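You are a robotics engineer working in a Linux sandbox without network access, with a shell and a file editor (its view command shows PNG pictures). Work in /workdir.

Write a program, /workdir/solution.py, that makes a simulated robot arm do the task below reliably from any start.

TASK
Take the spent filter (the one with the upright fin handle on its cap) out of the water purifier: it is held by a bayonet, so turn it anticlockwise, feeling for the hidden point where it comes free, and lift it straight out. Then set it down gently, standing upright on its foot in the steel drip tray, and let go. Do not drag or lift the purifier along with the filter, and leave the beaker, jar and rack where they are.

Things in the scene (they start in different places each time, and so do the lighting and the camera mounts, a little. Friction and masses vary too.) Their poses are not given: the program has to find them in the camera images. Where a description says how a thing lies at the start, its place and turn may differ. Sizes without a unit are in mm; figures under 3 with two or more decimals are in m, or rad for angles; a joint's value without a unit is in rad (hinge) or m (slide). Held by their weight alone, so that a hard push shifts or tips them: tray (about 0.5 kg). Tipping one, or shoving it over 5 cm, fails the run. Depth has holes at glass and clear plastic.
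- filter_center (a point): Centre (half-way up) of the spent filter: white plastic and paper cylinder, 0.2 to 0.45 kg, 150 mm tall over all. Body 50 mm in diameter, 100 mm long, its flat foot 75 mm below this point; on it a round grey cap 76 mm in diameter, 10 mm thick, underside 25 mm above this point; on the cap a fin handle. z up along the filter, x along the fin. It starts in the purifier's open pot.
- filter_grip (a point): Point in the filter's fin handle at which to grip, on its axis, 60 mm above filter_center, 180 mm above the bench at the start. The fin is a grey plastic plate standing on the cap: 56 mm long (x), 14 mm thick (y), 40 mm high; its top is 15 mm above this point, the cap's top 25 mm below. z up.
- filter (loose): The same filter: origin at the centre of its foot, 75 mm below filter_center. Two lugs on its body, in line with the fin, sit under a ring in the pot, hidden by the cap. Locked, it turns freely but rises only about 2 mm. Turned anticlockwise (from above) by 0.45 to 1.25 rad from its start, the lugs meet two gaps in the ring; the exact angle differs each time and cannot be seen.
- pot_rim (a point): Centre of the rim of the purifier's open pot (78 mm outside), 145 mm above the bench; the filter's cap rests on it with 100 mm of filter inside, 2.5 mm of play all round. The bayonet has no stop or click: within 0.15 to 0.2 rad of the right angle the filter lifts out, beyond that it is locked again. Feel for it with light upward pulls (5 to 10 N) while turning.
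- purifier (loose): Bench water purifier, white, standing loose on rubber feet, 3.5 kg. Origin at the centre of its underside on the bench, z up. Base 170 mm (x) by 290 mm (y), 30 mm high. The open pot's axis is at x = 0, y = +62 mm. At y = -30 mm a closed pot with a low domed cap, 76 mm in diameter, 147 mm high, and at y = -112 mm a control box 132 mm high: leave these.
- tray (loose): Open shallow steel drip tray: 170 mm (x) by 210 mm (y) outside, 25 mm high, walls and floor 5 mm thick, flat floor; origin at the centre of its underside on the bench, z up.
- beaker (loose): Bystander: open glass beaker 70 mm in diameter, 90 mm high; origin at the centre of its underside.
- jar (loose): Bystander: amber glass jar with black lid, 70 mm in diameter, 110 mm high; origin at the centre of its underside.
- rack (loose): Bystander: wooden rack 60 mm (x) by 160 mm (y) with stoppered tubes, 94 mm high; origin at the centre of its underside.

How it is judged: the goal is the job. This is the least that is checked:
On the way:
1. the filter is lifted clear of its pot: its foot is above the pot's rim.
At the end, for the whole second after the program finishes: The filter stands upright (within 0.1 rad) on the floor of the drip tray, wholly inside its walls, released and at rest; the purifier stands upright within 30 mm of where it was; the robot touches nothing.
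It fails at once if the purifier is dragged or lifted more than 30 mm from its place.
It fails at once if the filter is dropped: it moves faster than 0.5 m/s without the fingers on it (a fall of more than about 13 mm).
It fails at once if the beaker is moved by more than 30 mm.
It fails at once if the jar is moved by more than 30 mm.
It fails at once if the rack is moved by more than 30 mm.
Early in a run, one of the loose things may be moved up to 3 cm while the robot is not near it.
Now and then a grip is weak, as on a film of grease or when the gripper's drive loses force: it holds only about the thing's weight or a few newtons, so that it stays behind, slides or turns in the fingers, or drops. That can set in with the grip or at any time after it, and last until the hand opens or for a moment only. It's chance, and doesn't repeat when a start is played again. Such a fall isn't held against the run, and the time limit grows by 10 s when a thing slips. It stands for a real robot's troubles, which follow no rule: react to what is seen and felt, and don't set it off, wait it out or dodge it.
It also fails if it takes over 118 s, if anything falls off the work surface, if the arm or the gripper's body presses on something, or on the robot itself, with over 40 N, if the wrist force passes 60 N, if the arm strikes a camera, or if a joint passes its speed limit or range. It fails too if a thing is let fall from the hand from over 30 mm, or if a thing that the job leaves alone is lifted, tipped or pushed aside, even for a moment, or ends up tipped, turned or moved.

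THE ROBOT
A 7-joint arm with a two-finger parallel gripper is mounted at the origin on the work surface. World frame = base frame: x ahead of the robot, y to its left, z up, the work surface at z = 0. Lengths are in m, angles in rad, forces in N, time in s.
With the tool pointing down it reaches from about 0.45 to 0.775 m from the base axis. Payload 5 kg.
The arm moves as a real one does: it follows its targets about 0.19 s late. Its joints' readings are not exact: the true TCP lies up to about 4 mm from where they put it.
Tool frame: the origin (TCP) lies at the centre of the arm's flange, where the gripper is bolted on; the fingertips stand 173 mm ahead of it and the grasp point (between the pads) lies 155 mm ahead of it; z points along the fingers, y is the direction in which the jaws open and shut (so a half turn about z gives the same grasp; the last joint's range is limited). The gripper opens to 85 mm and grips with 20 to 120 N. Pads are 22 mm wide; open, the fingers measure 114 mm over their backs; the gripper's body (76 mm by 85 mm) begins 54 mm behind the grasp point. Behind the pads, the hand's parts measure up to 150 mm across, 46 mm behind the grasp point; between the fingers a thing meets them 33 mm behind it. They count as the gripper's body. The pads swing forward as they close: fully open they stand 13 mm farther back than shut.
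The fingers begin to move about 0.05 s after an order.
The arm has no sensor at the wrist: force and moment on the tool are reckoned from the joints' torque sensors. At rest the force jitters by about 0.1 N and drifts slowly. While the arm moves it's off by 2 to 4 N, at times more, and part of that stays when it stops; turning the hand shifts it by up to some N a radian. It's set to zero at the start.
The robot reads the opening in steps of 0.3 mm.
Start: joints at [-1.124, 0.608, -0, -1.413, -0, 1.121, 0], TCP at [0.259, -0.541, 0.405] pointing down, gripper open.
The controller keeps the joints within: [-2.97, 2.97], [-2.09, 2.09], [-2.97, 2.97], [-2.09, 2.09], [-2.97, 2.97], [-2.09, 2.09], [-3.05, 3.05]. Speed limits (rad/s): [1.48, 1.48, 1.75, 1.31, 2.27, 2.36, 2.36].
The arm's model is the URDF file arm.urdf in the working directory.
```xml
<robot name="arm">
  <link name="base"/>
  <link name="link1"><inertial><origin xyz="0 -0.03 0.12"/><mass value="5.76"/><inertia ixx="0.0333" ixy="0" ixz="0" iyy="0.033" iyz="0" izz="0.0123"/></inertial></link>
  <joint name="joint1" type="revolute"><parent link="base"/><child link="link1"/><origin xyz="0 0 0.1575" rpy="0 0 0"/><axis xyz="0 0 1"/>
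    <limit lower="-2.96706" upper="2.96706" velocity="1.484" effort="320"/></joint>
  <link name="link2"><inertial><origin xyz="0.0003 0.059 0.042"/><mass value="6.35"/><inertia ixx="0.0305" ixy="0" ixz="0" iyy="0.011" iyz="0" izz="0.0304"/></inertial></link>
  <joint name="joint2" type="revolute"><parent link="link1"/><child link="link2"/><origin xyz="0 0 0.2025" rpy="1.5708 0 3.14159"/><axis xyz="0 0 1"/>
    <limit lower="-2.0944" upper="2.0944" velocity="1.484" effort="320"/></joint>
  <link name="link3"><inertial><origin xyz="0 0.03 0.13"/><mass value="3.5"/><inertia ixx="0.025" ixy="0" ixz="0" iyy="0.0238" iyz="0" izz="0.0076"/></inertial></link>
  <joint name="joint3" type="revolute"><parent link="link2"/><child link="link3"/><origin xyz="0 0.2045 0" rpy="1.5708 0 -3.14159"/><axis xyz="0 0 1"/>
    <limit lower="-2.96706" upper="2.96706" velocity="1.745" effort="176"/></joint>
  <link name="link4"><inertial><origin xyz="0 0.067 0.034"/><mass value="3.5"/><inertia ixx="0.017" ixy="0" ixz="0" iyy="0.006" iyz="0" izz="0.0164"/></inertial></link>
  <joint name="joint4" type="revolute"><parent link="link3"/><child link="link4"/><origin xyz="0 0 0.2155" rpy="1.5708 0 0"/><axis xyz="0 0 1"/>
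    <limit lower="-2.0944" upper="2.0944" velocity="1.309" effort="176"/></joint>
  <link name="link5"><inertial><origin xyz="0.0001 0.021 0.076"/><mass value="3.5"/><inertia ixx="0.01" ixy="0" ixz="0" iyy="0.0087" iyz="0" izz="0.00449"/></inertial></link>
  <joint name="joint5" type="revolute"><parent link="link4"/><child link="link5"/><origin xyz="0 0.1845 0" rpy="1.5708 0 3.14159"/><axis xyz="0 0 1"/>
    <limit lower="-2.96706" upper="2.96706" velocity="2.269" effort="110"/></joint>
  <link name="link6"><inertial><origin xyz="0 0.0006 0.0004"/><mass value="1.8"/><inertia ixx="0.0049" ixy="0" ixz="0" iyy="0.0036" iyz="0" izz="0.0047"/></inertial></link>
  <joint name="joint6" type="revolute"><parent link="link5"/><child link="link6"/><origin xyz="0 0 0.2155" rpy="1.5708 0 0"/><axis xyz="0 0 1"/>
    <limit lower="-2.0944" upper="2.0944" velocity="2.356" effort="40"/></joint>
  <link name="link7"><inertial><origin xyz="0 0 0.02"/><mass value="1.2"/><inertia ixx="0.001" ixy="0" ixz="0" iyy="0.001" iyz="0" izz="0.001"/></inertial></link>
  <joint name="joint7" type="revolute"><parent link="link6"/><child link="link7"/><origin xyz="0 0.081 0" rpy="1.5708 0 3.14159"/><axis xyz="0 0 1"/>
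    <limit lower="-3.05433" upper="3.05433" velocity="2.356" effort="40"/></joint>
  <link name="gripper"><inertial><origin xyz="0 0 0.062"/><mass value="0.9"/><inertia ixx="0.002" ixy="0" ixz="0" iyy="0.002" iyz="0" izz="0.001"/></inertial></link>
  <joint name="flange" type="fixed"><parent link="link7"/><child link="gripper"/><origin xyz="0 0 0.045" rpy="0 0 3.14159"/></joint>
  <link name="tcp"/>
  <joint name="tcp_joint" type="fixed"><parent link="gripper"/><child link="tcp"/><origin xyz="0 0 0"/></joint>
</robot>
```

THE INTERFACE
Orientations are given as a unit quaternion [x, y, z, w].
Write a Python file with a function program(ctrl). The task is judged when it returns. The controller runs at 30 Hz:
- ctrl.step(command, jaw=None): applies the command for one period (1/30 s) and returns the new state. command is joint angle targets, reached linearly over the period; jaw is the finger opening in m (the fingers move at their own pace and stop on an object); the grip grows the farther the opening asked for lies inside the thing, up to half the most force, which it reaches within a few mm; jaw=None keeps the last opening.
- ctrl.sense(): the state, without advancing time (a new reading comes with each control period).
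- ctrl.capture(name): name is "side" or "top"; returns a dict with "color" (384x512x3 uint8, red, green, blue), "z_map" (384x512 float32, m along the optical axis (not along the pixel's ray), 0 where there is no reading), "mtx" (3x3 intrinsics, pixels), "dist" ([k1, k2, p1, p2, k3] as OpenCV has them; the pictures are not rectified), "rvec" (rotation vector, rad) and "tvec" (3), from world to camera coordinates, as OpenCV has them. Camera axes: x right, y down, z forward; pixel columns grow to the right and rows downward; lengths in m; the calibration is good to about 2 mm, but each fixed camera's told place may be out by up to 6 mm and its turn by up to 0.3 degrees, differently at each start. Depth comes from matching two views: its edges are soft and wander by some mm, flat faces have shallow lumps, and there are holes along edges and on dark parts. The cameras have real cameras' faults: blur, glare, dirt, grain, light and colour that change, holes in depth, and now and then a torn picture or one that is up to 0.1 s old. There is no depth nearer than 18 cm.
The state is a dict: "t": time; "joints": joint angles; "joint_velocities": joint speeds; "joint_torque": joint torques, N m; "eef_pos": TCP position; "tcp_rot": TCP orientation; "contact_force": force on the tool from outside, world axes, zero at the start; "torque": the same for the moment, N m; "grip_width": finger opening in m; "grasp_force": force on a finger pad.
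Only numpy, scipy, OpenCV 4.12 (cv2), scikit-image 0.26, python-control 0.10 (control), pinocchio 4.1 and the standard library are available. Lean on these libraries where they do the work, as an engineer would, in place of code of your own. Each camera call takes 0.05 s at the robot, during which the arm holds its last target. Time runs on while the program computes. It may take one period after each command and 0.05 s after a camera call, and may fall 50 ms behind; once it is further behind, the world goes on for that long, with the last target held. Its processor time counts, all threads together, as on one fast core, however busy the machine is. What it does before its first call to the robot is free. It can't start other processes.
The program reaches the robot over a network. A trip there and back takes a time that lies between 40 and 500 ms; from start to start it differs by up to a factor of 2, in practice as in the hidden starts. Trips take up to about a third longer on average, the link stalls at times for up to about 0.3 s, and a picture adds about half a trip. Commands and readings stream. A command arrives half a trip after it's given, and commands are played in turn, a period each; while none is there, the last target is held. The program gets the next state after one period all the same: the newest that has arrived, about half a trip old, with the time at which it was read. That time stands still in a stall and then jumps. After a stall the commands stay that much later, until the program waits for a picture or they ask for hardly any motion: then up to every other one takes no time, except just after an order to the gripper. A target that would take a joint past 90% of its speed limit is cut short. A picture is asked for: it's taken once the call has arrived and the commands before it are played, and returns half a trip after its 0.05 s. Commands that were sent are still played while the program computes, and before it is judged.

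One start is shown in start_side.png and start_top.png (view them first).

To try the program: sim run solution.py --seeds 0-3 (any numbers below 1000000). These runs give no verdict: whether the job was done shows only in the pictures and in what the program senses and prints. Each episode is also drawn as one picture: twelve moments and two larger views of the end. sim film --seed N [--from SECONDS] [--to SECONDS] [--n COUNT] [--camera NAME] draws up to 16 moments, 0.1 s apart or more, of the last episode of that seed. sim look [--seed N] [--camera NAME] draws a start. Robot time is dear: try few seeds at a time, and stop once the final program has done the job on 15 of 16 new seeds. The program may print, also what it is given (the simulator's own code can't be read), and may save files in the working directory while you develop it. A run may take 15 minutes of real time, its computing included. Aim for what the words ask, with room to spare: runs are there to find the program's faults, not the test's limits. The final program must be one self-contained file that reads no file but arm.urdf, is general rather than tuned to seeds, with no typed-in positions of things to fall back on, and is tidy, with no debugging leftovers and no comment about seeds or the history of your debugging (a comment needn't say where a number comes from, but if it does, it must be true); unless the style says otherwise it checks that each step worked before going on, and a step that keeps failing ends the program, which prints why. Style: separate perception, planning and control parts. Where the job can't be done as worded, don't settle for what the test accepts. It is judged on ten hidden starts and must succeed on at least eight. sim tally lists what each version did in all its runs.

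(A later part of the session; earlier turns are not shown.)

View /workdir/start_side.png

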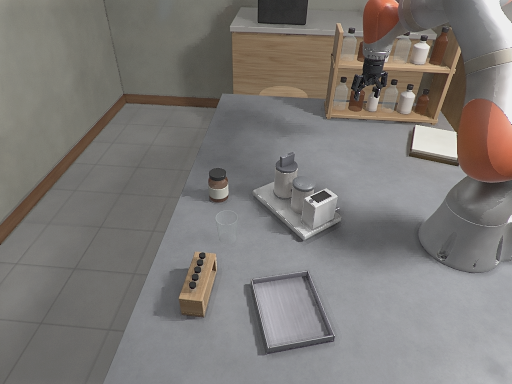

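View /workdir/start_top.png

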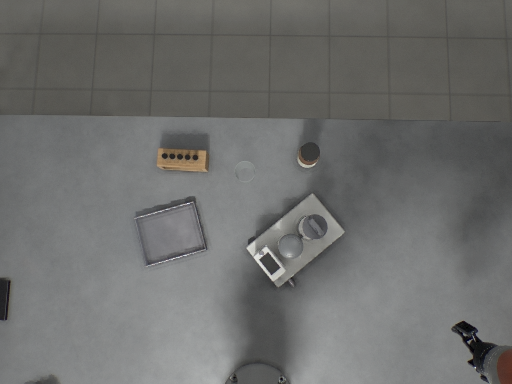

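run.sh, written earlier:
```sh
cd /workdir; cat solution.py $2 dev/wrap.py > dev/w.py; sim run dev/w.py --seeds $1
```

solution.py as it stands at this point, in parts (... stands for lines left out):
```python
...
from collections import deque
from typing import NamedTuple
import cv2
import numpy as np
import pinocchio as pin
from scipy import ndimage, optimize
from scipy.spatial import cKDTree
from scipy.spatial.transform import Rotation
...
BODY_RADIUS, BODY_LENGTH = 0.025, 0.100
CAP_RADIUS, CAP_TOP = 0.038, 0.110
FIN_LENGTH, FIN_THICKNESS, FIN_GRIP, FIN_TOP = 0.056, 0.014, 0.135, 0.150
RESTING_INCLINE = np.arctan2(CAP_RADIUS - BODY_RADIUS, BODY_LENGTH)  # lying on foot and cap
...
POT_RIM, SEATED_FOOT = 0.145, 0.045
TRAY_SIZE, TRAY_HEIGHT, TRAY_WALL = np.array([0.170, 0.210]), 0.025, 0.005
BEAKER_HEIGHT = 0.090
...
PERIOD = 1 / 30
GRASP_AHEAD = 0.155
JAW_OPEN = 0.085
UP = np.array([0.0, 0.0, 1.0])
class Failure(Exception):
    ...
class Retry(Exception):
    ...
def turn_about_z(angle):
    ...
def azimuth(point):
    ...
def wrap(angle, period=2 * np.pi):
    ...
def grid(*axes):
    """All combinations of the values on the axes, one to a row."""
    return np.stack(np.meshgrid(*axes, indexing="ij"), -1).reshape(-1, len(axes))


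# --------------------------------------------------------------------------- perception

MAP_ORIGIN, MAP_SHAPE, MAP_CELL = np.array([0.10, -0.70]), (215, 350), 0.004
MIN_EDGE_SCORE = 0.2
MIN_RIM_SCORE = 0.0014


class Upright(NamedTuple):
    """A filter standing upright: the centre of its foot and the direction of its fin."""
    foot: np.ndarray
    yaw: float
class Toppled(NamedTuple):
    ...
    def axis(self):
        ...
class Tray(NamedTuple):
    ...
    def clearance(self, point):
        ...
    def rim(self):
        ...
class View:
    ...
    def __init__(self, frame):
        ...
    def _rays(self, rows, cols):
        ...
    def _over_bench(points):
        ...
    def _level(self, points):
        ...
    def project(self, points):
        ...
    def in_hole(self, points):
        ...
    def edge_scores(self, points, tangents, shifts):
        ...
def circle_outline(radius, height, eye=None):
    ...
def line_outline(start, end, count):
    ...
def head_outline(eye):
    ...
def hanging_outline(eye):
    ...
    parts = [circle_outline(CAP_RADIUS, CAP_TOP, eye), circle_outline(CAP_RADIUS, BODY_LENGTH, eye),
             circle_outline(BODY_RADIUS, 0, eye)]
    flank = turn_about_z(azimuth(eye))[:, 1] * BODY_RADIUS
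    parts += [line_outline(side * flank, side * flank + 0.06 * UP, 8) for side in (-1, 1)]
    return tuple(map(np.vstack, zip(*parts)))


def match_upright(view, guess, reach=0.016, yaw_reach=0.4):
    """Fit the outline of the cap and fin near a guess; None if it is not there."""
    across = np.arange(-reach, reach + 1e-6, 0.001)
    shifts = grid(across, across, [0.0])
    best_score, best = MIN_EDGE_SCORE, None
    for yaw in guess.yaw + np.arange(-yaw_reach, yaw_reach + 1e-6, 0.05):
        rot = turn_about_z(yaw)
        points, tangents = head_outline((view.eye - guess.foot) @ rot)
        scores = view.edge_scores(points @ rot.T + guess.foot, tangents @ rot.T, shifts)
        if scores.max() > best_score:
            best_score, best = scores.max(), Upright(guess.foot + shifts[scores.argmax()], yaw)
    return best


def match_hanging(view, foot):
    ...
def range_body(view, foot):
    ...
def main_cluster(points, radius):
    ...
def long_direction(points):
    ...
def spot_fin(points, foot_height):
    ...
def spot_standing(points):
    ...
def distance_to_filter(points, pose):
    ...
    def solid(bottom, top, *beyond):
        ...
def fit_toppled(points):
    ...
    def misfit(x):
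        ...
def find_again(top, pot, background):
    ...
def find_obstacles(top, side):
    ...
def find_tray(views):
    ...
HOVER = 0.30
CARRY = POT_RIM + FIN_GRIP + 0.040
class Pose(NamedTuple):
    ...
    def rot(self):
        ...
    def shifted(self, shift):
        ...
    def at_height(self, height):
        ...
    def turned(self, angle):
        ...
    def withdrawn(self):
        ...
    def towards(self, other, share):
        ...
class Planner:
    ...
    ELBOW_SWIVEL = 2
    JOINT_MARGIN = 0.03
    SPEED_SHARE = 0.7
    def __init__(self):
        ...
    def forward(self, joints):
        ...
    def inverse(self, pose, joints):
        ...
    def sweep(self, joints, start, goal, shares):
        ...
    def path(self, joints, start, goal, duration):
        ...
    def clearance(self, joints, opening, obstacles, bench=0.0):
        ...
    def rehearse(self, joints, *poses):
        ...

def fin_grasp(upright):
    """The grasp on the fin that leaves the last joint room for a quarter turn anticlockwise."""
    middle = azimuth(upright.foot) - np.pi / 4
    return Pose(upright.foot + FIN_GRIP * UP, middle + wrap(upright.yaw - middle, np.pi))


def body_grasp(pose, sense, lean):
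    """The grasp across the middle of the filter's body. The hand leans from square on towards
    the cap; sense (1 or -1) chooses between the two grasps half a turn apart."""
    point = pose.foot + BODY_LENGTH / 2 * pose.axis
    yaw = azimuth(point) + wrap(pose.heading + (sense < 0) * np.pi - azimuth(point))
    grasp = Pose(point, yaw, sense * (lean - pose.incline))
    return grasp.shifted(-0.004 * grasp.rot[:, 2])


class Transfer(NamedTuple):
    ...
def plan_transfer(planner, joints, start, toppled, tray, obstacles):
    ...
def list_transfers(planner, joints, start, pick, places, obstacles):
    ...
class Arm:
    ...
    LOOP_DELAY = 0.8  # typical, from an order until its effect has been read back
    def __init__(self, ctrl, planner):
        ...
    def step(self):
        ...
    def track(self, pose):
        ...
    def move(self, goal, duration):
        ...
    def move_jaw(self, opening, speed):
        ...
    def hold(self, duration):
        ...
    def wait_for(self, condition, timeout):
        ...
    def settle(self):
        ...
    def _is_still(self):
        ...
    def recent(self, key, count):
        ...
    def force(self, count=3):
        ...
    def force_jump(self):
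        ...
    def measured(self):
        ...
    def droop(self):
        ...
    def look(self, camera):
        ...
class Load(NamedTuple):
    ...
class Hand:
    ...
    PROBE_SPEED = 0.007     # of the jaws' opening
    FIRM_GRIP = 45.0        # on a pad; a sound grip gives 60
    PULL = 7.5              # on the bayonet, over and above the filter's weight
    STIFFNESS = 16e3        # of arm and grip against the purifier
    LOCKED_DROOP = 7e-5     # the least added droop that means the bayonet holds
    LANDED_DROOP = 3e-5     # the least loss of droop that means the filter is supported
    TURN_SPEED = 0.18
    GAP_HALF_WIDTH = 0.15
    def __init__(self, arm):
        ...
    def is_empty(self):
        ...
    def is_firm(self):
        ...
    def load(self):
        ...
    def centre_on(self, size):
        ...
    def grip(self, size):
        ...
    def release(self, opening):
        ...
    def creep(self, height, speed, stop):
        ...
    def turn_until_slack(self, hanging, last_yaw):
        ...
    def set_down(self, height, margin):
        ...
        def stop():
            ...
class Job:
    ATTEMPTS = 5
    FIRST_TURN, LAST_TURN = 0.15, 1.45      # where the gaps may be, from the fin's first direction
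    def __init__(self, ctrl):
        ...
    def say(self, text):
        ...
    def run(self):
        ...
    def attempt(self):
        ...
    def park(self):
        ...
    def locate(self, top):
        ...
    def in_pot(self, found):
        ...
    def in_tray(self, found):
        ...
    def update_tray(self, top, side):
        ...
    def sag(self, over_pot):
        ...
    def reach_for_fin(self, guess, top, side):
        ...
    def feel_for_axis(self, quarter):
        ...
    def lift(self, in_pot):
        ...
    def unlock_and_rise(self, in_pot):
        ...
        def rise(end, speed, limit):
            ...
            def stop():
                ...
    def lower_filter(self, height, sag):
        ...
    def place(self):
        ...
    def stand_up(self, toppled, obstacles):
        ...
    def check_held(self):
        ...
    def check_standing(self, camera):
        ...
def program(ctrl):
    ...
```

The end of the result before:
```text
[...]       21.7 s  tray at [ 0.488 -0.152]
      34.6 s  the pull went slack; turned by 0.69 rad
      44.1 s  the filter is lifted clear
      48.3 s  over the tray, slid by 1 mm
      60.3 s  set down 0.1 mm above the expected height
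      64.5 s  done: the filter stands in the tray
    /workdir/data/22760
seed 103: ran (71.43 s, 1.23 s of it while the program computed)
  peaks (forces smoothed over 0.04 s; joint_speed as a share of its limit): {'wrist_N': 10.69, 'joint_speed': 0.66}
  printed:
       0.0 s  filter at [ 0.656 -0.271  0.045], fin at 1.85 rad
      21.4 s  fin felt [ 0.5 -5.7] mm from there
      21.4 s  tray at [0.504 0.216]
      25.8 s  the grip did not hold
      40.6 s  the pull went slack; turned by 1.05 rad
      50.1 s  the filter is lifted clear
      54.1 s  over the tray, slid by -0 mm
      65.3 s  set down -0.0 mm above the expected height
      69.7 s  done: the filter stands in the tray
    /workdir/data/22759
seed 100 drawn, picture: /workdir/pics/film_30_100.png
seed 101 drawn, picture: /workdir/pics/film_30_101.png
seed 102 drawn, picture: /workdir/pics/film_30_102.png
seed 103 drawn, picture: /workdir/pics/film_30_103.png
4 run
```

```bash
cd /workdir; cat > dev/ends.py <<'E'
import sys,cv2,numpy as np
ims=[cv2.imread(f)[675:1125] for f in sys.argv[1:]]
ims=[cv2.resize(i,None,fx=.8,fy=.8,interpolation=cv2.INTER_AREA) for i in ims]
if len(ims)%2: ims.append(ims[0]*0)
cv2.imwrite('dev/z.png',np.vstack([np.hstack(ims[i:i+2]) for i in range(0,len(ims),2)]))
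E
python dev/ends.py pics/film_30_*; python dev/plot.py data/22759.log dev/p0.png 8 70 138 190; sed -n '/^# -* control/,$p' solution.py
```

View /workdir/dev/z.png

View /workdir/dev/p0.png

```text
# ------------------------------------------------------------------------------ control

class Arm:
    """Streams targets to the robot and keeps its latest readings."""

    LOOP_DELAY = 0.8  # typical, from an order until its effect has been read back

    def __init__(self, ctrl, planner):
        self.ctrl, self.planner = ctrl, planner
        self.state = ctrl.sense()
        self.readings = deque([self.state], maxlen=18)
        self.joints = np.array(self.state["joints"], float)
        self.pose = planner.forward(self.joints)
        self.jaw = JAW_OPEN

    def step(self):
        self.state = self.ctrl.step(self.joints, self.jaw)
        if self.state["t"] > self.readings[-1]["t"]:
            self.readings.append(self.state)

    def track(self, pose):
        """Make a nearby pose the target for one period."""
        self.joints, self.pose = self.planner.inverse(pose, self.joints), pose
        self.step()

    def move(self, goal, duration):
        for self.joints in self.planner.path(self.joints, self.pose, goal, duration):
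            self.step()
        self.pose = goal

    def move_jaw(self, opening, speed):
        steps = int(abs(opening - self.jaw) / speed / PERIOD) + 1
        for self.jaw in np.linspace(self.jaw, opening, steps + 1)[1:]:
            self.step()

    def hold(self, duration):
        for _ in range(round(duration / PERIOD)):
            self.step()

    def wait_for(self, condition, timeout):
        """Hold until a condition is met; False if the time runs out first."""
        deadline = self.state["t"] + timeout
        while not condition():
            if self.state["t"] > deadline:
                return False
            self.step()
        return True

    def settle(self):
        """Hold until all orders have been played and the arm is at rest."""
        self.hold(self.LOOP_DELAY)
        self.wait_for(lambda: np.linalg.norm(self.pose.point - self.measured().point) < 0.0006, 1.2)
        if not self.wait_for(self._is_still, 2.0):
            raise Failure("the arm does not come to rest")

    def _is_still(self):
        recent = self.recent("joints", 5)
        return np.ptp(recent, axis=0).max() < 1e-4

    def recent(self, key, count):
        return np.array([reading[key] for reading in self.readings])[-count:]

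    def force(self, count=3):
        return self.recent("contact_force", count).mean(axis=0)

    def force_jump(self):
        """The change of the vertical force over about half a second, which leaves out its drift."""
        vertical = self.recent("contact_force", self.readings.maxlen)[:, 2]
        return vertical[-3:].mean() - vertical[:4].mean()

    def measured(self):
        return self.planner.forward(self.recent("joints", 2).mean(axis=0))

    def droop(self):
        """How far the hand is below a steady target. The joints give a little under load,
        which tells of a pull without the drift of the force reading."""
        return self.pose.point[2] - self.measured().point[2]

    def look(self, camera):
        return View(self.ctrl.capture(camera))


class Load(NamedTuple):
    """The vertical force reading and the arm's droop, at rest."""
    force: float
    droop: float


class Hand:
    """Skills that work by touch."""

    PROBE_SPEED = 0.007     # of the jaws' opening
    FIRM_GRIP = 45.0        # on a pad; a sound grip gives 60
    PULL = 7.5              # on the bayonet, over and above the filter's weight
    STIFFNESS = 16e3        # of arm and grip against the purifier
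    LOCKED_DROOP = 7e-5     # the least added droop that means the bayonet holds
    LANDED_DROOP = 3e-5     # the least loss of droop that means the filter is supported
    TURN_SPEED = 0.18
    GAP_HALF_WIDTH = 0.15

    def __init__(self, arm):
        self.arm = arm

    def is_empty(self):
        return self.arm.state["grip_width"] < FIN_THICKNESS / 2

    def is_firm(self):
        return not self.is_empty() and self.arm.recent("grasp_force", 3).max() > self.FIRM_GRIP

    def load(self):
        self.arm.settle()
        return Load(self.arm.force()[2], self.arm.droop())

    def centre_on(self, size):
        """Close slowly until a finger touches a thing of known size, then centre on it."""
        arm = self.arm
        arm.settle()
        if arm.state["grasp_force"] > 0.2:
            raise Retry("a finger touched something on the way to the fin")
        axis, tare = arm.pose.rot[:, 1], arm.force()
        while arm.state["grasp_force"] < 0.2:
            if arm.state["grip_width"] < size - 0.004:
                raise Retry("the fingers did not find the fin")
            arm.jaw = max(arm.jaw - self.PROBE_SPEED * PERIOD, 0.0)
            arm.step()
        offset = max(arm.state["grip_width"] - size, 0.0) / 2
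        touched = arm.state["t"]
        arm.wait_for(lambda: arm.state["t"] > touched + 0.2, 1.0)
        side = np.sign((arm.force(4) - tare) @ axis)
        arm.move(arm.pose.shifted(side * offset * axis), 0.5)

    def grip(self, size):
        """Close on a thing; True if it is then held firmly at the expected width."""
        self.arm.move_jaw(size - 0.010, 0.03)
        self.arm.hold(self.arm.LOOP_DELAY / 2)
        return self.arm.wait_for(self.is_firm, 1.5) and abs(self.arm.state["grip_width"] - size) < 0.005

    def release(self, opening):
        self.arm.move_jaw(self.arm.state["grip_width"] + 0.004, 0.03)
        self.arm.move_jaw(opening, 0.10)

    def creep(self, height, speed, stop):
        """Go straight up or down at a steady speed; True if stop() ended it early."""
        arm = self.arm
        while abs(left := height - arm.pose.point[2]) > 1e-6:
            if stop():
                return True
            arm.track(arm.pose.shifted(np.clip(left, -speed * PERIOD, speed * PERIOD) * UP))
        return False

    def turn_until_slack(self, hanging, last_yaw):
        """Turn while pulling on the locked filter; True if the pull went slack before last_yaw,
        and the hand then stands half a gap beyond the place where it did."""
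        arm = self.arm
        missing = self.PULL - (hanging.force - arm.force()[2])
        arm.move(arm.pose.shifted(np.clip(missing / self.STIFFNESS, -0.0005, 0.0003) * UP), 0.3)
        first_yaw, direction = arm.pose.yaw, np.sign(last_yaw - arm.pose.yaw)
        peak = self.LOCKED_DROOP
        while direction * (last_yaw - arm.measured().yaw) > 0.01:
            if abs(arm.measured().yaw - first_yaw) > 0.01:
                droop = arm.droop() - hanging.droop
                peak = max(peak, droop)
                if droop < 0.35 * peak or hanging.force - arm.force(6)[2] < 0.1 * self.PULL:
                    arm.move(arm.pose._replace(yaw=arm.measured().yaw + direction * self.GAP_HALF_WIDTH), 0.3)
                    return True
            arm.track(arm.pose.turned(direction * min(self.TURN_SPEED * PERIOD, abs(last_yaw - arm.pose.yaw))))
        return False

    def set_down(self, height, margin):
        """Lower a held thing until it is supported, which is expected with the hand at height,
        give or take margin. It goes slowest where that is most likely."""
        arm = self.arm
        drop = arm.pose.point[2] - height - margin
        if drop > 0:
            arm.move(arm.pose.shifted(-drop * UP), 0.6 + drop / 0.09)
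        hanging = self.load()
        stages = ((height + 0.0012, 0.0014), (height - 0.0008, 0.0006), (height - margin - 0.012, 0.0014))
        tare = hanging.force

        def stop():
            return arm.force_jump() > 2.5 or arm.force()[2] - tare > 5.0 or self.is_empty()

        for _ in range(4):
            if not any(self.creep(end, speed, stop) for end, speed in stages if end < arm.pose.point[2]):
                break
            if self.is_empty():
                raise Retry("the filter fell from the fingers")
            arm.move(arm.pose.at_height(arm.measured().point[2] - 0.00015), 0.2)
            load = self.load()
            if hanging.droop - load.droop > self.LANDED_DROOP:
                return
            tare = load.force
        raise Failure("nothing was felt under the filter")


# ------------------------------------------------------------------------------ the job

class Job:
    ATTEMPTS = 5
    FIRST_TURN, LAST_TURN = 0.15, 1.45      # where the gaps may be, from the fin's first direction

    def __init__(self, ctrl):
        self.arm = Arm(ctrl, Planner())
        self.hand = Hand(self.arm)
        self.parked = self.arm.pose.at_height(CARRY)
        self.tray = None
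        self.background = None          # depth points of the scene with the filter in its pot
        self.seat = None                # the felt grasp on the locked filter
        self.seat_seen = None           # where the top camera put the filter's foot then
        self.side_offset = np.zeros(3)  # the side camera's error at the pot

    def say(self, text):
        print(f"{self.arm.state['t']:6.1f} s  {text}")

    def run(self):
        for _ in range(self.ATTEMPTS):
            try:
                self.attempt()
                self.arm.settle()
                self.say("done: the filter stands in the tray")
                return
            except Retry as trouble:
                self.say(f"{trouble}; looking again")
                self.park()
        raise Failure(f"no success in {self.ATTEMPTS} attempts")

    def attempt(self):
        side, top = self.arm.look("side"), self.arm.look("top")
        found = self.locate(top)
        if not self.in_pot(found):
            self.update_tray(top, side)
            if self.in_tray(found):
                return
            obstacles = find_obstacles(top, side)
            if isinstance(found, Toppled):
                self.stand_up(found, obstacles)
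                return
            gaps = np.linalg.norm(obstacles[:, :2] - found.foot[:2], axis=1)
            if np.any((gaps > CAP_RADIUS + 0.015) & (gaps < 0.08) & (obstacles[:, 2] > found.foot[2] + CAP_TOP)):
                raise Failure("the filter stands too close to something to be gripped")
        self.reach_for_fin(found, top, side)
        self.lift(self.in_pot(found))
        self.place()

    def park(self):
        arm = self.arm
        arm.jaw = max(arm.jaw, 0.05)
        arm.move(arm.pose.at_height(CARRY), 0.3 + abs(CARRY - arm.pose.point[2]) / 0.12)
        arm.move(self.parked, 2.0)
        arm.jaw = JAW_OPEN
        arm.hold(0.3)

    # Finding things.

    def locate(self, top):
        """The filter's rough pose, from a top view with the arm parked."""
        if self.seat is None:
            self.background = top.points
            found = spot_fin(top.points, SEATED_FOOT)
        else:
            found = find_again(top, self.seat_seen, self.background)
        if found is None:
            raise Retry("the filter was not found")
        return found

    def in_pot(self, found):
        return isinstance(found, Upright) and (
            self.seat is None or np.linalg.norm(found.foot[:2] - self.seat_seen[:2]) < 0.03)

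    def in_tray(self, found):
        return isinstance(found, Upright) and self.tray.clearance(found.foot) > CAP_RADIUS

    def update_tray(self, top, side):
        self.tray = find_tray([top, side]) or self.tray
        if self.tray is None:
            raise Retry("the tray was not found")
        self.say(f"tray at {np.round(self.tray.centre, 3)}")

    def sag(self, over_pot):
        """How far the filter has slid down in the fingers, by the side camera; None if unseen."""
        expected = self.arm.pose.point - FIN_GRIP * UP + over_pot * self.side_offset
        for _ in range(2):
            self.arm.hold(0.3)
            view = self.arm.look("side")
            foot = match_hanging(view, expected)
            if foot is not None:
                return expected[2] - (foot if over_pot else range_body(view, foot))[2]
        return None

    # The steps.

    def reach_for_fin(self, guess, top, side):
        """Bring the fingers round the fin, centred on the filter's axis."""
        arm = self.arm
        from_top = match_upright(top, guess)
        from_side = from_top and match_upright(side, from_top, reach=0.020, yaw_reach=0.2)
        if from_side is None:
            raise Retry("the cameras do not agree on the filter")
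        seen = Upright((from_top.foot + from_side.foot) / 2, (2 * from_top.yaw + from_side.yaw) / 3)
        self.say(f"filter at {np.round(seen.foot, 3)}, fin at {seen.yaw:.2f} rad")
        grasp = fin_grasp(seen)
        if self.seat is not None and self.in_pot(seen):
            turned = np.pi / 4 + wrap(seen.yaw - self.seat.yaw - np.pi / 4, np.pi)
            grasp = grasp._replace(yaw=self.seat.yaw + turned)
            if np.linalg.norm(from_top.foot - self.seat_seen) < 0.005:
                grasp = grasp._replace(point=self.seat.point)
                arm.move(grasp.at_height(HOVER), 2.5)
                arm.move(grasp, 1.6)
                arm.move_jaw(FIN_THICKNESS + 0.008, 0.10)
                return

        quarter = np.copysign(np.pi / 2, azimuth(grasp.point) - grasp.yaw)
        arm.move(grasp.turned(quarter).at_height(HOVER), 2.5)
        again = match_upright(arm.look("side"), from_side, reach=0.036, yaw_reach=0.2)
        if again is None or np.linalg.norm(again.foot - from_side.foot) > 0.005:
            raise Retry("the filter has moved")
        arm.move(grasp.turned(quarter), 1.6)
        self.feel_for_axis(-quarter)
        self.say(f"fin felt {np.round(1e3 * (arm.pose.point - grasp.point)[:2], 1)} mm from there")

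        if self.seat is None:
            top, side = arm.look("top"), arm.look("side")
            self.update_tray(top, side)
            self.background = np.vstack([self.background, top.points])
            self.seat, self.seat_seen = arm.pose, from_top.foot
            self.side_offset = np.r_[again.foot[:2] - arm.pose.point[:2], 0.0]

    def feel_for_axis(self, quarter):
        """Centre the hand between the fin's ends, then, a quarter turn on, between its faces."""
        arm = self.arm
        self.hand.centre_on(FIN_LENGTH)
        arm.move_jaw(FIN_LENGTH, 0.02)  # puts the filter back where the first touch found it
        arm.hold(0.2)
        arm.move_jaw(JAW_OPEN, 0.10)
        arm.move(arm.pose.turned(quarter), 1.5)
        arm.move_jaw(FIN_THICKNESS + 0.030, 0.10)
        self.hand.centre_on(FIN_THICKNESS)

    def lift(self, in_pot):
        """Grip the fin and bring the filter to carrying height, gripping anew after a slip."""
        arm, hand = self.arm, self.hand
        height = arm.pose.point[2]
        for _ in range(self.ATTEMPTS):
            if hand.grip(FIN_THICKNESS) and self.unlock_and_rise(in_pot):
                self.say("the filter is lifted clear")
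                return
            self.say("the grip did not hold")
            if arm.pose.point[2] > height + 0.008:
                sag = self.sag(in_pot)
                arm.hold(0.2)
                if hand.is_empty():
                    raise Retry("the filter slid out of the fingers")
                self.lower_filter(height, sag)
            hand.release(FIN_THICKNESS + 0.012)
            arm.move(arm.pose.at_height(height), 1.0)
        raise Failure("the fingers cannot keep hold of the fin")

    def unlock_and_rise(self, in_pot):
        """Pull, and turn whenever the bayonet holds, up to carrying height; False on a slip."""
        arm, hand = self.arm, self.hand
        height = arm.pose.point[2]
        ends = [self.seat.yaw + self.LAST_TURN, self.seat.yaw + self.FIRST_TURN]
        arm.move(arm.pose.shifted(0.0012 * UP), 0.3)  # within the bayonet's play
        hanging = hand.load()

        def rise(end, speed, limit):
            """True if the hand got there, without a slip or a pull of more than limit."""
            tare = arm.force(6)[2]

            def stop():
                # Once the foot is out of the pot, a weak grip does best to go on to the tray.
                weak = not hand.is_firm() and arm.pose.point[2] < height + BODY_LENGTH - 0.01
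                return weak or hand.is_empty() or tare - arm.force()[2] > limit

            return end <= arm.pose.point[2] or not hand.creep(end, speed, stop)

        feel_up_to = height + 0.0037
        for _ in range(12):
            if rise(feel_up_to, 0.00045, 2.5):
                if in_pot and abs(arm.pose.yaw - self.seat.yaw) < self.FIRST_TURN:
                    return False  # it is still locked, so only the fingers can have risen
                stages = ((feel_up_to + 0.003, 0.0012, 3.5), (feel_up_to + 0.008, 0.004, 5.0),
                          (height + 0.036, 0.014, 7.0), (CARRY, 0.04, 9.0))
                if all(rise(*stage) for stage in stages):
                    return True
                if not hand.is_firm():
                    return False
                self.say("the filter caught on the way up")
                arm.move(arm.pose.at_height(max(arm.measured().point[2] - 0.0015, height + 0.0012)), 0.3)
                arm.settle()
                feel_up_to = arm.pose.point[2] + 0.0025
            elif not hand.is_firm():
                return False
            elif hand.load().droop - hanging.droop > hand.LOCKED_DROOP:
                if not in_pot:
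                    raise Failure("something holds the filter down")
                while not hand.turn_until_slack(hanging, ends[0]):
                    ends.pop(0)
                    if not ends:
                        raise Failure("the bayonet does not come free at any angle")
                self.say(f"the pull went slack; turned by {arm.pose.yaw - self.seat.yaw:.2f} rad")
                feel_up_to = arm.pose.point[2] + 0.0006
        raise Failure("the filter keeps catching in its pot")

    def lower_filter(self, height, sag):
        """Set the filter down by its fin; height is the hand's, had it not slid in the fingers."""
        if sag is None:
            self.hand.set_down(height, 0.030)
        elif sag < 0.004:
            self.hand.set_down(height, 0.005 + max(sag + 0.003, 0.0))
        else:
            self.hand.set_down(height + sag, 0.007)

    def place(self):
        """Carry the filter to the tray, stand it there and let go."""
        arm, hand = self.arm, self.hand
        spot = np.r_[self.tray.centre, TRAY_WALL]
        goal = Pose(spot + FIN_GRIP * UP, arm.pose.yaw + azimuth(spot) - azimuth(arm.pose.point))
        for height, duration in ((CARRY, 2.2), (goal.point[2] + 0.042, 1.5)):
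            self.check_held()
            arm.move(goal.at_height(height), duration)
        sag = self.sag(over_pot=False)
        self.say("over the tray, " + ("slide not seen" if sag is None else f"slid by {1e3 * sag:.0f} mm"))
        arm.hold(0.1)
        self.check_held()
        self.lower_filter(goal.point[2], sag)
        self.say(f"set down {1e3 * (arm.pose.point[2] - goal.point[2]):.1f} mm above the expected height")
        hand.release(0.06)
        arm.move(goal.at_height(HOVER), 1.6)
        self.check_standing("side")

    def stand_up(self, toppled, obstacles):
        """Pick a toppled filter up by its body, turn it upright and stand it in the tray."""
        arm, hand = self.arm, self.hand
        self.say(f"the filter lies at {np.round(toppled.foot, 3)}")
        obstacles = np.vstack([obstacles[distance_to_filter(obstacles, toppled) > 0.022], self.tray.rim()])
        error = np.r_[self.seat_seen[:2] - self.seat.point[:2], 0.0]
        plan = plan_transfer(arm.planner, arm.joints, arm.pose, toppled._replace(foot=toppled.foot - error),
                             self.tray._replace(centre=self.tray.centre - error[:2]), obstacles - error)
        if plan is None:
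            raise Failure("there is no safe way to pick up the toppled filter")
        lifted, above = plan.pick.at_height(HOVER), plan.place.at_height(HOVER)
        over_tray = above._replace(pitch=lifted.pitch)
        arm.jaw = plan.opening
        arm.move(lifted, 2.0)
        arm.move(plan.pick, 2.0)
        if not hand.grip(2 * BODY_RADIUS):
            hand.release(plan.opening)
            raise Retry("the filter's body was not gripped")
        arm.move(lifted, 1.8)
        self.check_held()
        arm.move(over_tray, 1.5)
        try:
            arm.move(above, 2.0 if plan.upright else 0.2)
            self.check_held()
            hand.set_down(plan.place.point[2], 0.012)
            self.say(f"set down {1e3 * (arm.pose.point - plan.place.point)[2]:.1f} mm above the expected height")
            hand.release(JAW_OPEN)
            arm.move(arm.pose.withdrawn(), 1.0)
            arm.move(arm.pose.at_height(HOVER), 1.5)
            if not plan.upright:
                raise Retry("the filter is laid in the tray for a better grip")
            self.check_standing("top")
        except Retry:
            if plan.upright:
                arm.move(over_tray, 1.5)
            raise

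    def check_held(self):
        if self.hand.is_empty():
            raise Retry("the filter fell from the fingers")

    def check_standing(self, camera):
        points = self.arm.look(camera).points
        near = np.linalg.norm(points[:, :2] - self.tray.centre, axis=1) < 0.07
        if not self.in_tray(spot_fin(points[near], TRAY_WALL)):
            raise Retry("the filter is not seen standing in the tray")


def program(ctrl):
    job = Job(ctrl)
    try:
        job.run()
    except Failure as reason:
        job.say(f"stopped: {reason}")
```

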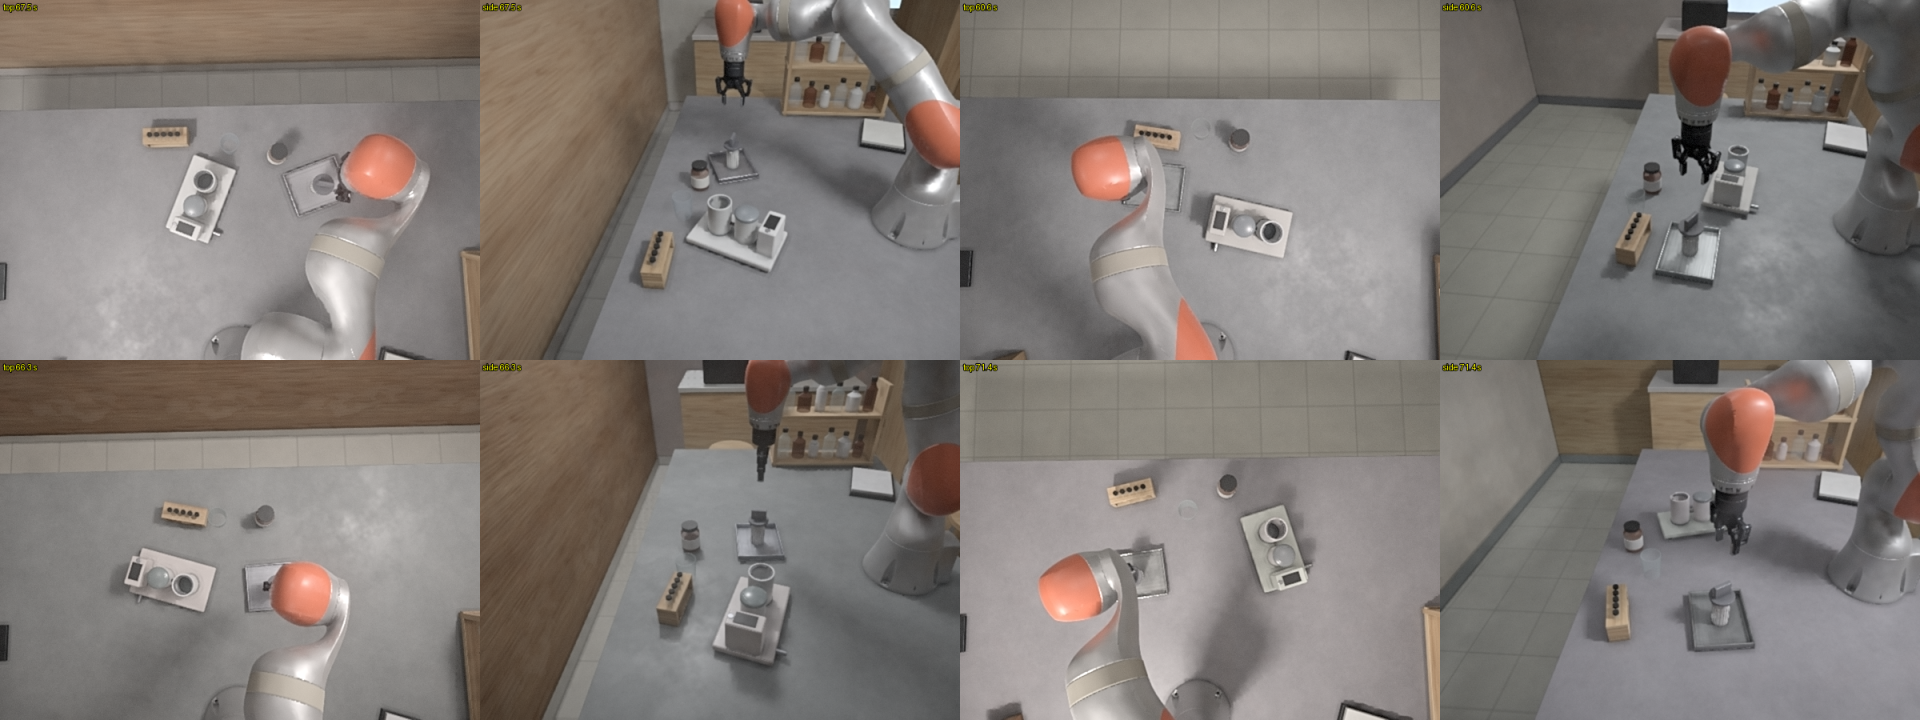

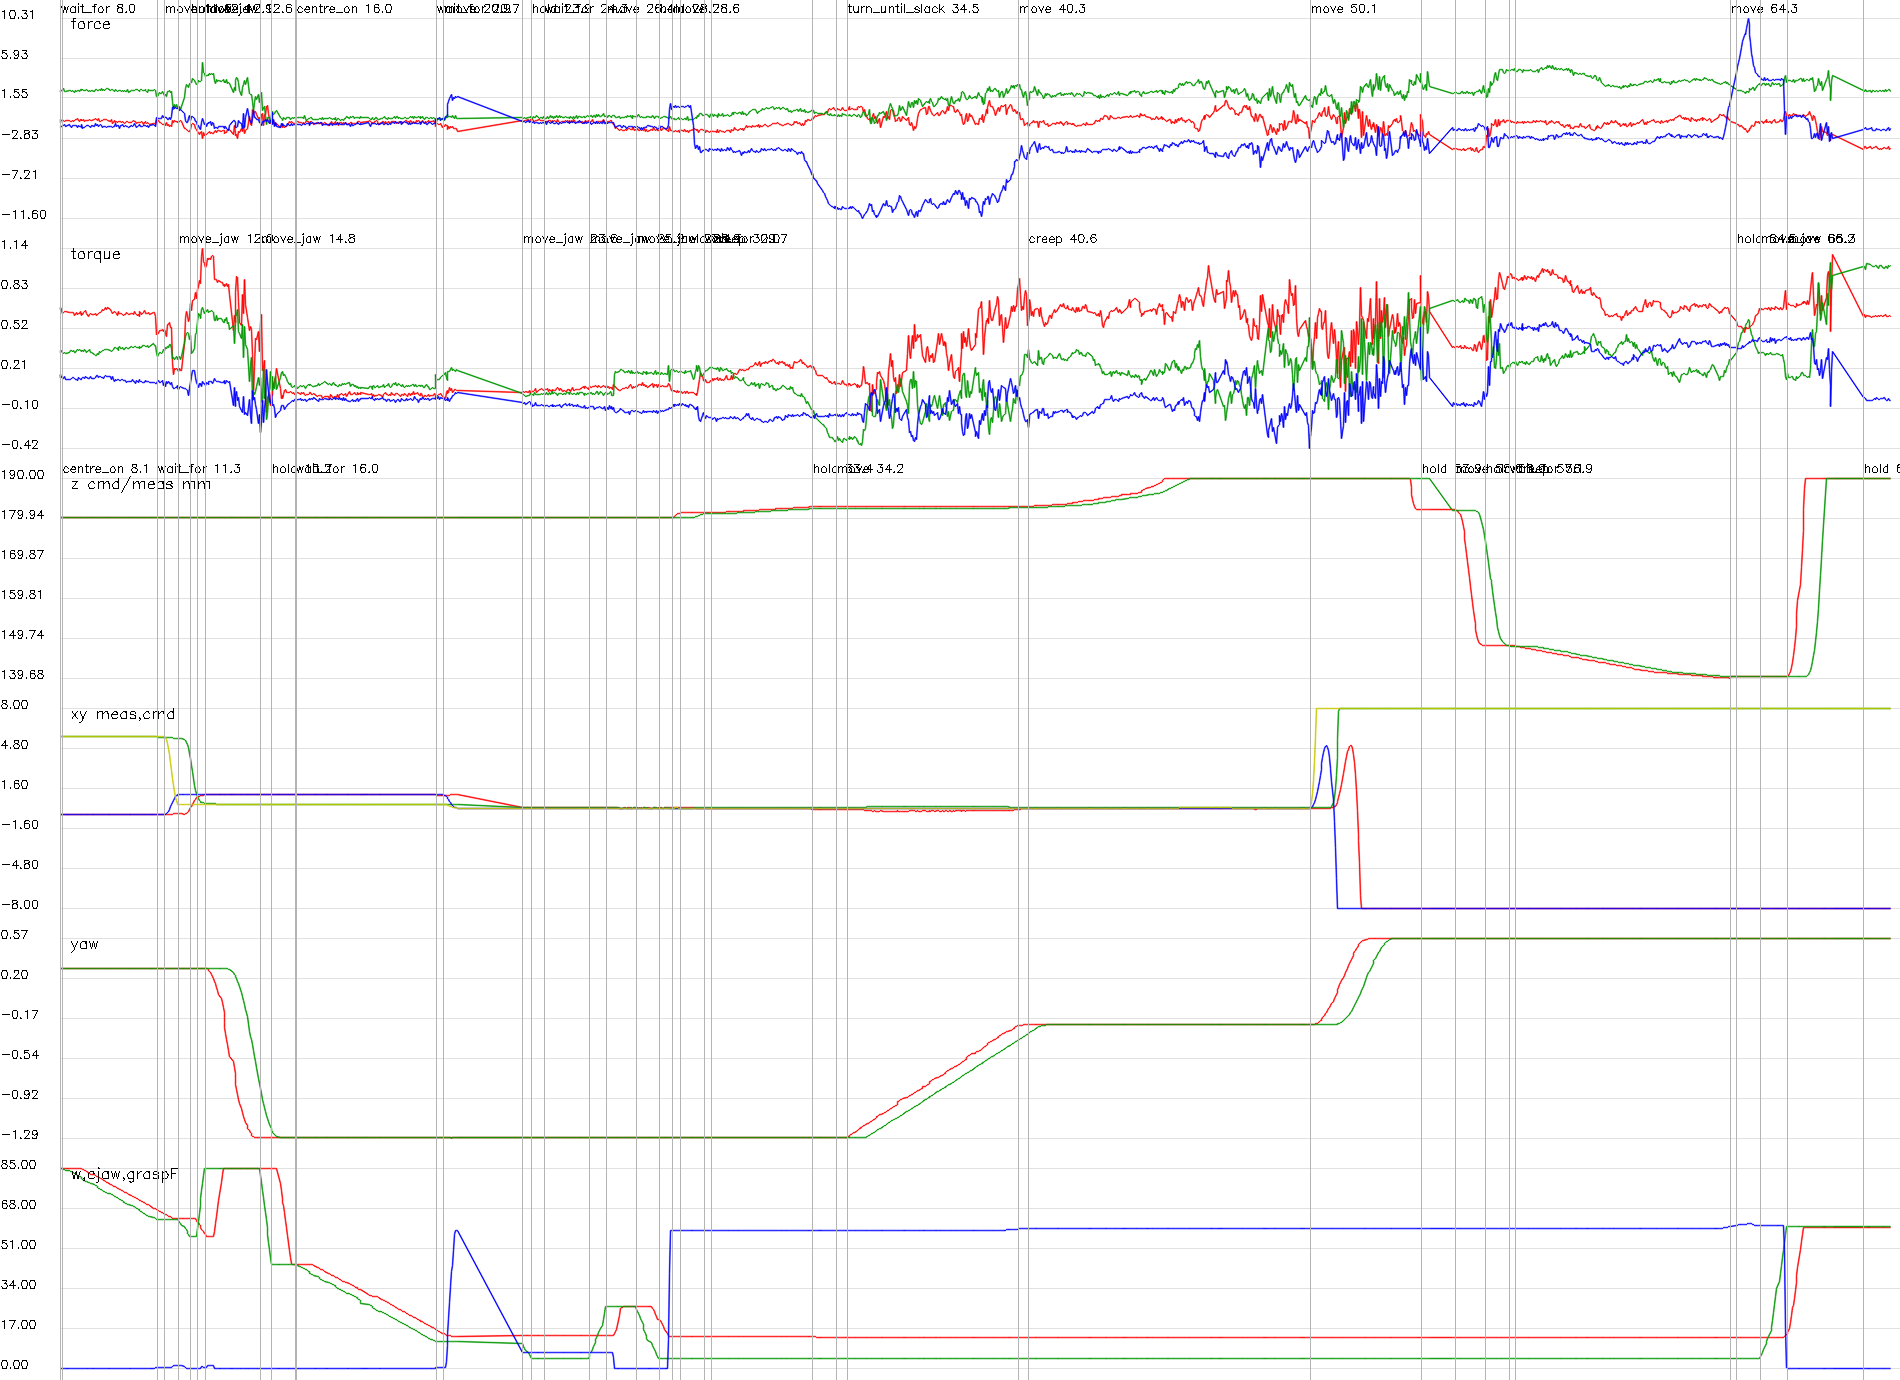

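```bash
cd /workdir; cat > dev/t5.py <<'E'
import sys,pickle,glob; sys.path.insert(0,'.')
import solution as S
from solution import *
def score(v,u):
    R=turn_about_z(u.yaw); p,t=head_outline((v.eye-u.foot)@R); return v.edge_scores(p@R.T+u.foot,t@R.T,np.zeros((1,3)))[0]
lev=View._level; seen=set(); E={True:[],False:[]}
for f in sorted(glob.glob('data/*.cap')):
    cs=pickle.load(open(f,'rb')); T=[c for c in cs if c['name']=='top']; Sd=[c for c in cs if c['name']=='side']; truth=T[1]['pose'][0]
    key=tuple(np.round(T[0]['tvec'],5))
    if key in seen: continue
    seen.add(key)
    for L in (True,False):
        View._level=lev if L else lambda s,p:None
        t,s,s2=View(T[0]),View(Sd[0]),View(Sd[1]); g=spot_fin(t.points,SEATED_FOOT); a=match_upright(t,g); b=match_upright(s,a,.02,.2); c=match_upright(s2,b,.036,.2)
        E[L].append(np.r_[(a.foot-truth)[:2],(b.foot-truth)[:2],((a.foot+b.foot)/2-truth)[:2]]*1e3)
        if L: print(f,truth[:2].round(2),'guess-top',((g.foot-a.foot)[:2]*1e3).round(),round(g.yaw-a.yaw,2),E[L][-1].round(),'again',((c.foot-b.foot)[:2]*1e3).round(),'yaw',round(b.yaw-a.yaw,2),'scores %.2f %.2f %.2f'%(score(t,a),score(s,b),score(s2,c)))
for L in E: print(L,np.mean(E[L],0).round(1),np.std(E[L],0).round(1),np.abs(E[L]).max(0).round(1))
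for f in sorted(glob.glob('data/*.log'))[:40]:
    L=pickle.load(open(f,'rb')); g=np.array([l['grasp_force'] for l in L]); k=np.argmax(g>0); print(L[k]['tag'],g[k:k+6].round(2),end=' | ')
E
python dev/t5.py
```

```text
data/10933.cap [ 0.44 -0.29] guess-top [4. 1.] -0.1 [2. 1. 0. 8. 1. 4.] again [ 0. -1.] yaw 0.1 scores 0.30 0.31 0.32
data/10935.cap [0.58 0.38] guess-top [ 0. -1.] 0.05 [ 1.  3.  2. -3.  1. -0.] again [0. 0.] yaw 0.05 scores 0.37 0.40 0.33
data/10936.cap [ 0.58 -0.29] guess-top [-3. -2.] 0.1 [-1.  4.  1.  1.  0.  3.] again [0. 0.] yaw -0.05 scores 0.36 0.27 0.28
data/13745.cap [0.45 0.14] guess-top [ 0. -1.] 0.1 [-2.  5. -2.  6. -2.  5.] again [0. 0.] yaw 0.05 scores 0.37 0.40 0.34
data/20482.cap [ 0.51 -0.31] guess-top [-4. -1.] -0.05 [-1.  2.  5.  1.  2.  2.] again [ 0. -1.] yaw 0.15 scores 0.38 0.35 0.35
data/21623.cap [0.49 0.16] guess-top [0. 1.] 0.0 [ 4. -1. -0.  4.  2.  1.] again [1. 1.] yaw 0.0 scores 0.28 0.31 0.36
data/22756.cap [ 0.45 -0.23] guess-top [1. 2.] 0.0 [-0.  2.  1. -5.  0. -1.] again [0. 0.] yaw 0.2 scores 0.29 0.40 0.40
data/22758.cap [0.65 0.1 ] guess-top [ 0. -3.] 0.0 [ 0. -2.  3.  6.  2.  2.] again [0. 1.] yaw 0.05 scores 0.44 0.30 0.30
data/22759.cap [ 0.66 -0.28] guess-top [1. 4.] 0.05 [-1.  9. -0.  3. -1.  6.] again [1. 3.] yaw 0.0 scores 0.32 0.30 0.33
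data/22760.cap [0.5  0.17] guess-top [ 2. -0.] 0.05 [3. 1. 3. 4. 3. 3.] again [0. 0.] yaw 0.05 scores 0.32 0.29 0.33
data/5799.cap [0.47 0.15] guess-top [-2. -3.] 0.1 [5. 2. 2. 3. 4. 3.] again [1. 0.] yaw 0.0 scores 0.37 0.29 0.29
data/5801.cap [ 0.48 -0.29] guess-top [0. 2.] 0.05 [-1.  7.  1. 10.  0.  8.] again [0. 2.] yaw -0.05 scores 0.35 0.30 0.25
data/5804.cap [0.4  0.32] guess-top [2. 1.] -0.25 [ 2.  1.  7. 10.  5.  6.] again [-1.  0.] yaw -0.05 scores 0.38 0.29 0.29
True [0.9 2.7 1.8 3.8 1.3 3.2] [2.1 2.8 2.4 4.3 1.8 2.5] [ 5.   8.7  7.3 10.2  4.8  8.5]
False [1.3 2.9 1.6 2.5 1.4 2.7] [2.9 5.2 2.9 5.4 2.5 4.3] [ 6.6 14.4  9.6  9.7  8.1 10.9]
centre_on [0.6  0.81 0.83 0.93 0.91 0.91] | centre_on [0.03 1.03 1.   1.   1.   0.76] | centre_on [0.   0.5  0.49 0.5  0.5  0.67] | centre_on [ 0.67  0.73  6.19  8.66 13.3  19.22] | centre_on [0.84 1.03 0.97 0.93 1.   1.  ] | centre_on [0.49 0.37 0.56 0.58 0.59 0.59] | centre_on [0.5  0.53 0.53 0.53 0.53 0.53] | centre_on [0.12 0.7  0.75 0.8  0.79 0.78] | centre_on [0.02 0.64 0.39 0.76 0.76 0.76] | _s [0.38 0.38 0.38 0.63 0.63 0.63] | centre_on [0.58 0.51 0.52 0.25 0.29 0.29] | centre_on [ 0.    0.33  1.18  5.36 10.29 15.7 ] | centre_on [0.15 0.45 0.39 0.76 0.62 0.62] | centre_on [0.03 0.34 0.33 0.32 0.32 0.32] | centre_on [0.52 0.5  0.42 0.42 0.37 0.39] | centre_on [1.   0.95 0.81 1.42 1.41 1.41] | centre_on [0.14 0.51 0.7  0.75 0.74 0.75] | centre_on [0.03 0.61 0.55 0.5  0.48 0.47] | centre_on [0.   0.97 0.71 0.71 0.72 0.77] | centre_on [0.69 0.83 0.41 0.86 0.89 0.87] |
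```

```bash
cd /workdir; cat dev/edlib.py - > dev/edit7.py <<'E'
rep("MIN_EDGE_SCORE = 0.2\n","MIN_EDGE_SCORE = 0.16\n")
rep("reach=0.016, yaw_reach=0.4):","reach, yaw_reach):")
rep("match_upright(top, guess)\n","match_upright(top, guess, reach=0.010, yaw_reach=0.4)\n")
rep('''        seen = Upright((from_top.foot + from_side.foot) / 2, (2''','''        disagreement = np.clip(from_side.foot - from_top.foot, -0.010, 0.010)
        seen = Upright(from_top.foot + disagreement / 2, (2''')
rep('''        """The change of the vertical force over about half a second, which leaves out its drift."""
        vertical = self.recent("contact_force", self.readings.maxlen)[:, 2]
        return vertical[-3:].mean() - vertical[:4].mean()''','''        """The change of the force over about half a second, which leaves out its drift."""
        forces = self.recent("contact_force", self.readings.maxlen)
        return forces[-4:].mean(axis=0) - forces[:4].mean(axis=0)''')
rep("arm.force_jump() > 2.5","arm.force_jump()[2] > 2.5")
rep('''"grasp_force"] > 0.2:''','''"grasp_force"] > self.TOUCH:''')
rep('''        axis, tare = arm.pose.rot[:, 1], arm.force()
        while arm.state["grasp_force"] < 0.2:''','''        while arm.state["grasp_force"] < self.TOUCH:''')
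rep('''        side = np.sign((arm.force(4) - tare) @ axis)
        arm.move(arm.pose.shifted(side * offset * axis), 0.5)''','''        axis = arm.pose.rot[:, 1]
        arm.move(arm.pose.shifted(np.sign(arm.force_jump() @ axis) * offset * axis), 0.5)''')
rep('''    FIRM_GRIP = 45.0 ''','''    TOUCH = 0.1             # on a pad
    FIRM_GRIP = 45.0 ''')
rep('''        if not self.in_pot(found):
            self.update_tray(top, side)
''','''        self.update_tray(top, side)
        if not self.in_pot(found):
''')
rep('''            gaps = np.linalg.norm(obstacles[:, :2] - found.foot[:2], axis=1)
            if np.any((gaps > CAP_RADIUS + 0.015) & (gaps < 0.08) & (obstacles[:, 2] > found.foot[2] + CAP_TOP)):
''','''            if not room_round_fin(found, obstacles):
''')
rep('''def body_grasp(''','''def room_round_fin(upright, obstacles):
    """Whether the open fingers can turn about the fin."""
    tall = obstacles[obstacles[:, 2] > upright.foot[2] + CAP_TOP]
    distance = np.linalg.norm(tall[:, :2] - upright.foot[:2], axis=1)
    return not np.any((distance > CAP_RADIUS + 0.015) & (distance < 0.08))


def body_grasp(''')
rep('''        arm.jaw = max(arm.jaw, 0.05)
''','''        arm.move_jaw(max(arm.jaw, 0.05), 0.10)
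''')
rep('''        if not hand.grip(2 * BODY_RADIUS):
            hand.release(plan.opening)
            raise''','''        for _ in range(2):
            if hand.grip(2 * BODY_RADIUS):
                break
            hand.release(plan.opening)
        else:
            raise''')
rep('''        if self.seat is None:
            top, side = arm.look("top"), arm.look("side")
''','''        if self.seat is None:
            # The tray may have been moved since the first look.
            top, side = arm.look("top"), arm.look("side")
''')
rep('''            self.say(f"set down {1e3 * (arm.pose.point - plan.place.point)[2]:.1f} mm above the expected height")
''','''            self.say("the tray has taken the filter's weight")
''')
rep('''        self.say(f"set down {1e3 * (arm.pose.point[2] - goal.point[2]):.1f} mm above the expected height")
''','''        self.say("the tray has taken the filter's weight")
''')
rep('''        for _ in range(12):
            if rise(''','''        for _ in range(12):
            # The faster stages follow only as it grows surer that the filter is free.
            if rise(''')
rep('''class Job:
''','''class Job:
    """The steps in order, and what is remembered from one attempt to the next."""

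''')
open('solution.py','w').write(s)
E
python dev/edit7.py; python -m pyflakes solution.py 2>&1 | head; awk 'length>112' solution.py; sh dev/run.sh 9-10 dev/drop.py
```

```text
seed 9: ran (93.82 s, 2.58 s of it while the program computed)
  peaks (forces smoothed over 0.04 s; joint_speed as a share of its limit): {'wrist_N': 10.19, 'joint_speed': 0.67}
  printed:
       0.0 s  tray at [0.476 0.308]
       0.0 s  filter at [ 0.528 -0.099  0.045], fin at 3.09 rad
      21.0 s  fin felt [-7.5 -2.7] mm from there
      21.0 s  tray at [0.496 0.316]
      36.4 s  the pull went slack; turned by 1.11 rad
      46.0 s  the filter is lifted clear
    drop at 0.5223880597014925
      49.7 s  the filter fell from the fingers; looking again
      54.0 s  tray at [0.496 0.316]
      54.0 s  the filter lies at [0.604 0.166 0.022]
      86.9 s  the tray has taken the filter's weight
      91.9 s  done: the filter stands in the tray
    /workdir/data/26844
seed 10: ran (87.87 s, 2.62 s of it while the program computed)
  peaks (forces smoothed over 0.04 s; joint_speed as a share of its limit): {'wrist_N': 21.96, 'joint_speed': 0.67}
  printed:
       0.0 s  tray at [ 0.572 -0.312]
       0.0 s  filter at [0.429 0.109 0.045], fin at 2.06 rad
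      23.4 s  fin felt [-2.7 -1.9] mm from there
      23.4 s  tray at [ 0.576 -0.332]
      37.3 s  the pull went slack; turned by 0.79 rad
      46.7 s  the filter is lifted clear
    drop at 0.7014925373134329
      50.5 s  the filter fell from the fingers; looking again
      53.6 s  tray at [ 0.576 -0.332]
      53.6 s  the filter lies at [ 0.554 -0.32   0.03 ]
      80.9 s  the tray has taken the filter's weight
      85.9 s  done: the filter stands in the tray
    /workdir/data/26843
seed 9 drawn, picture: /workdir/pics/film_32_9.png
seed 10 drawn, picture: /workdir/pics/film_32_10.png
2 run
```

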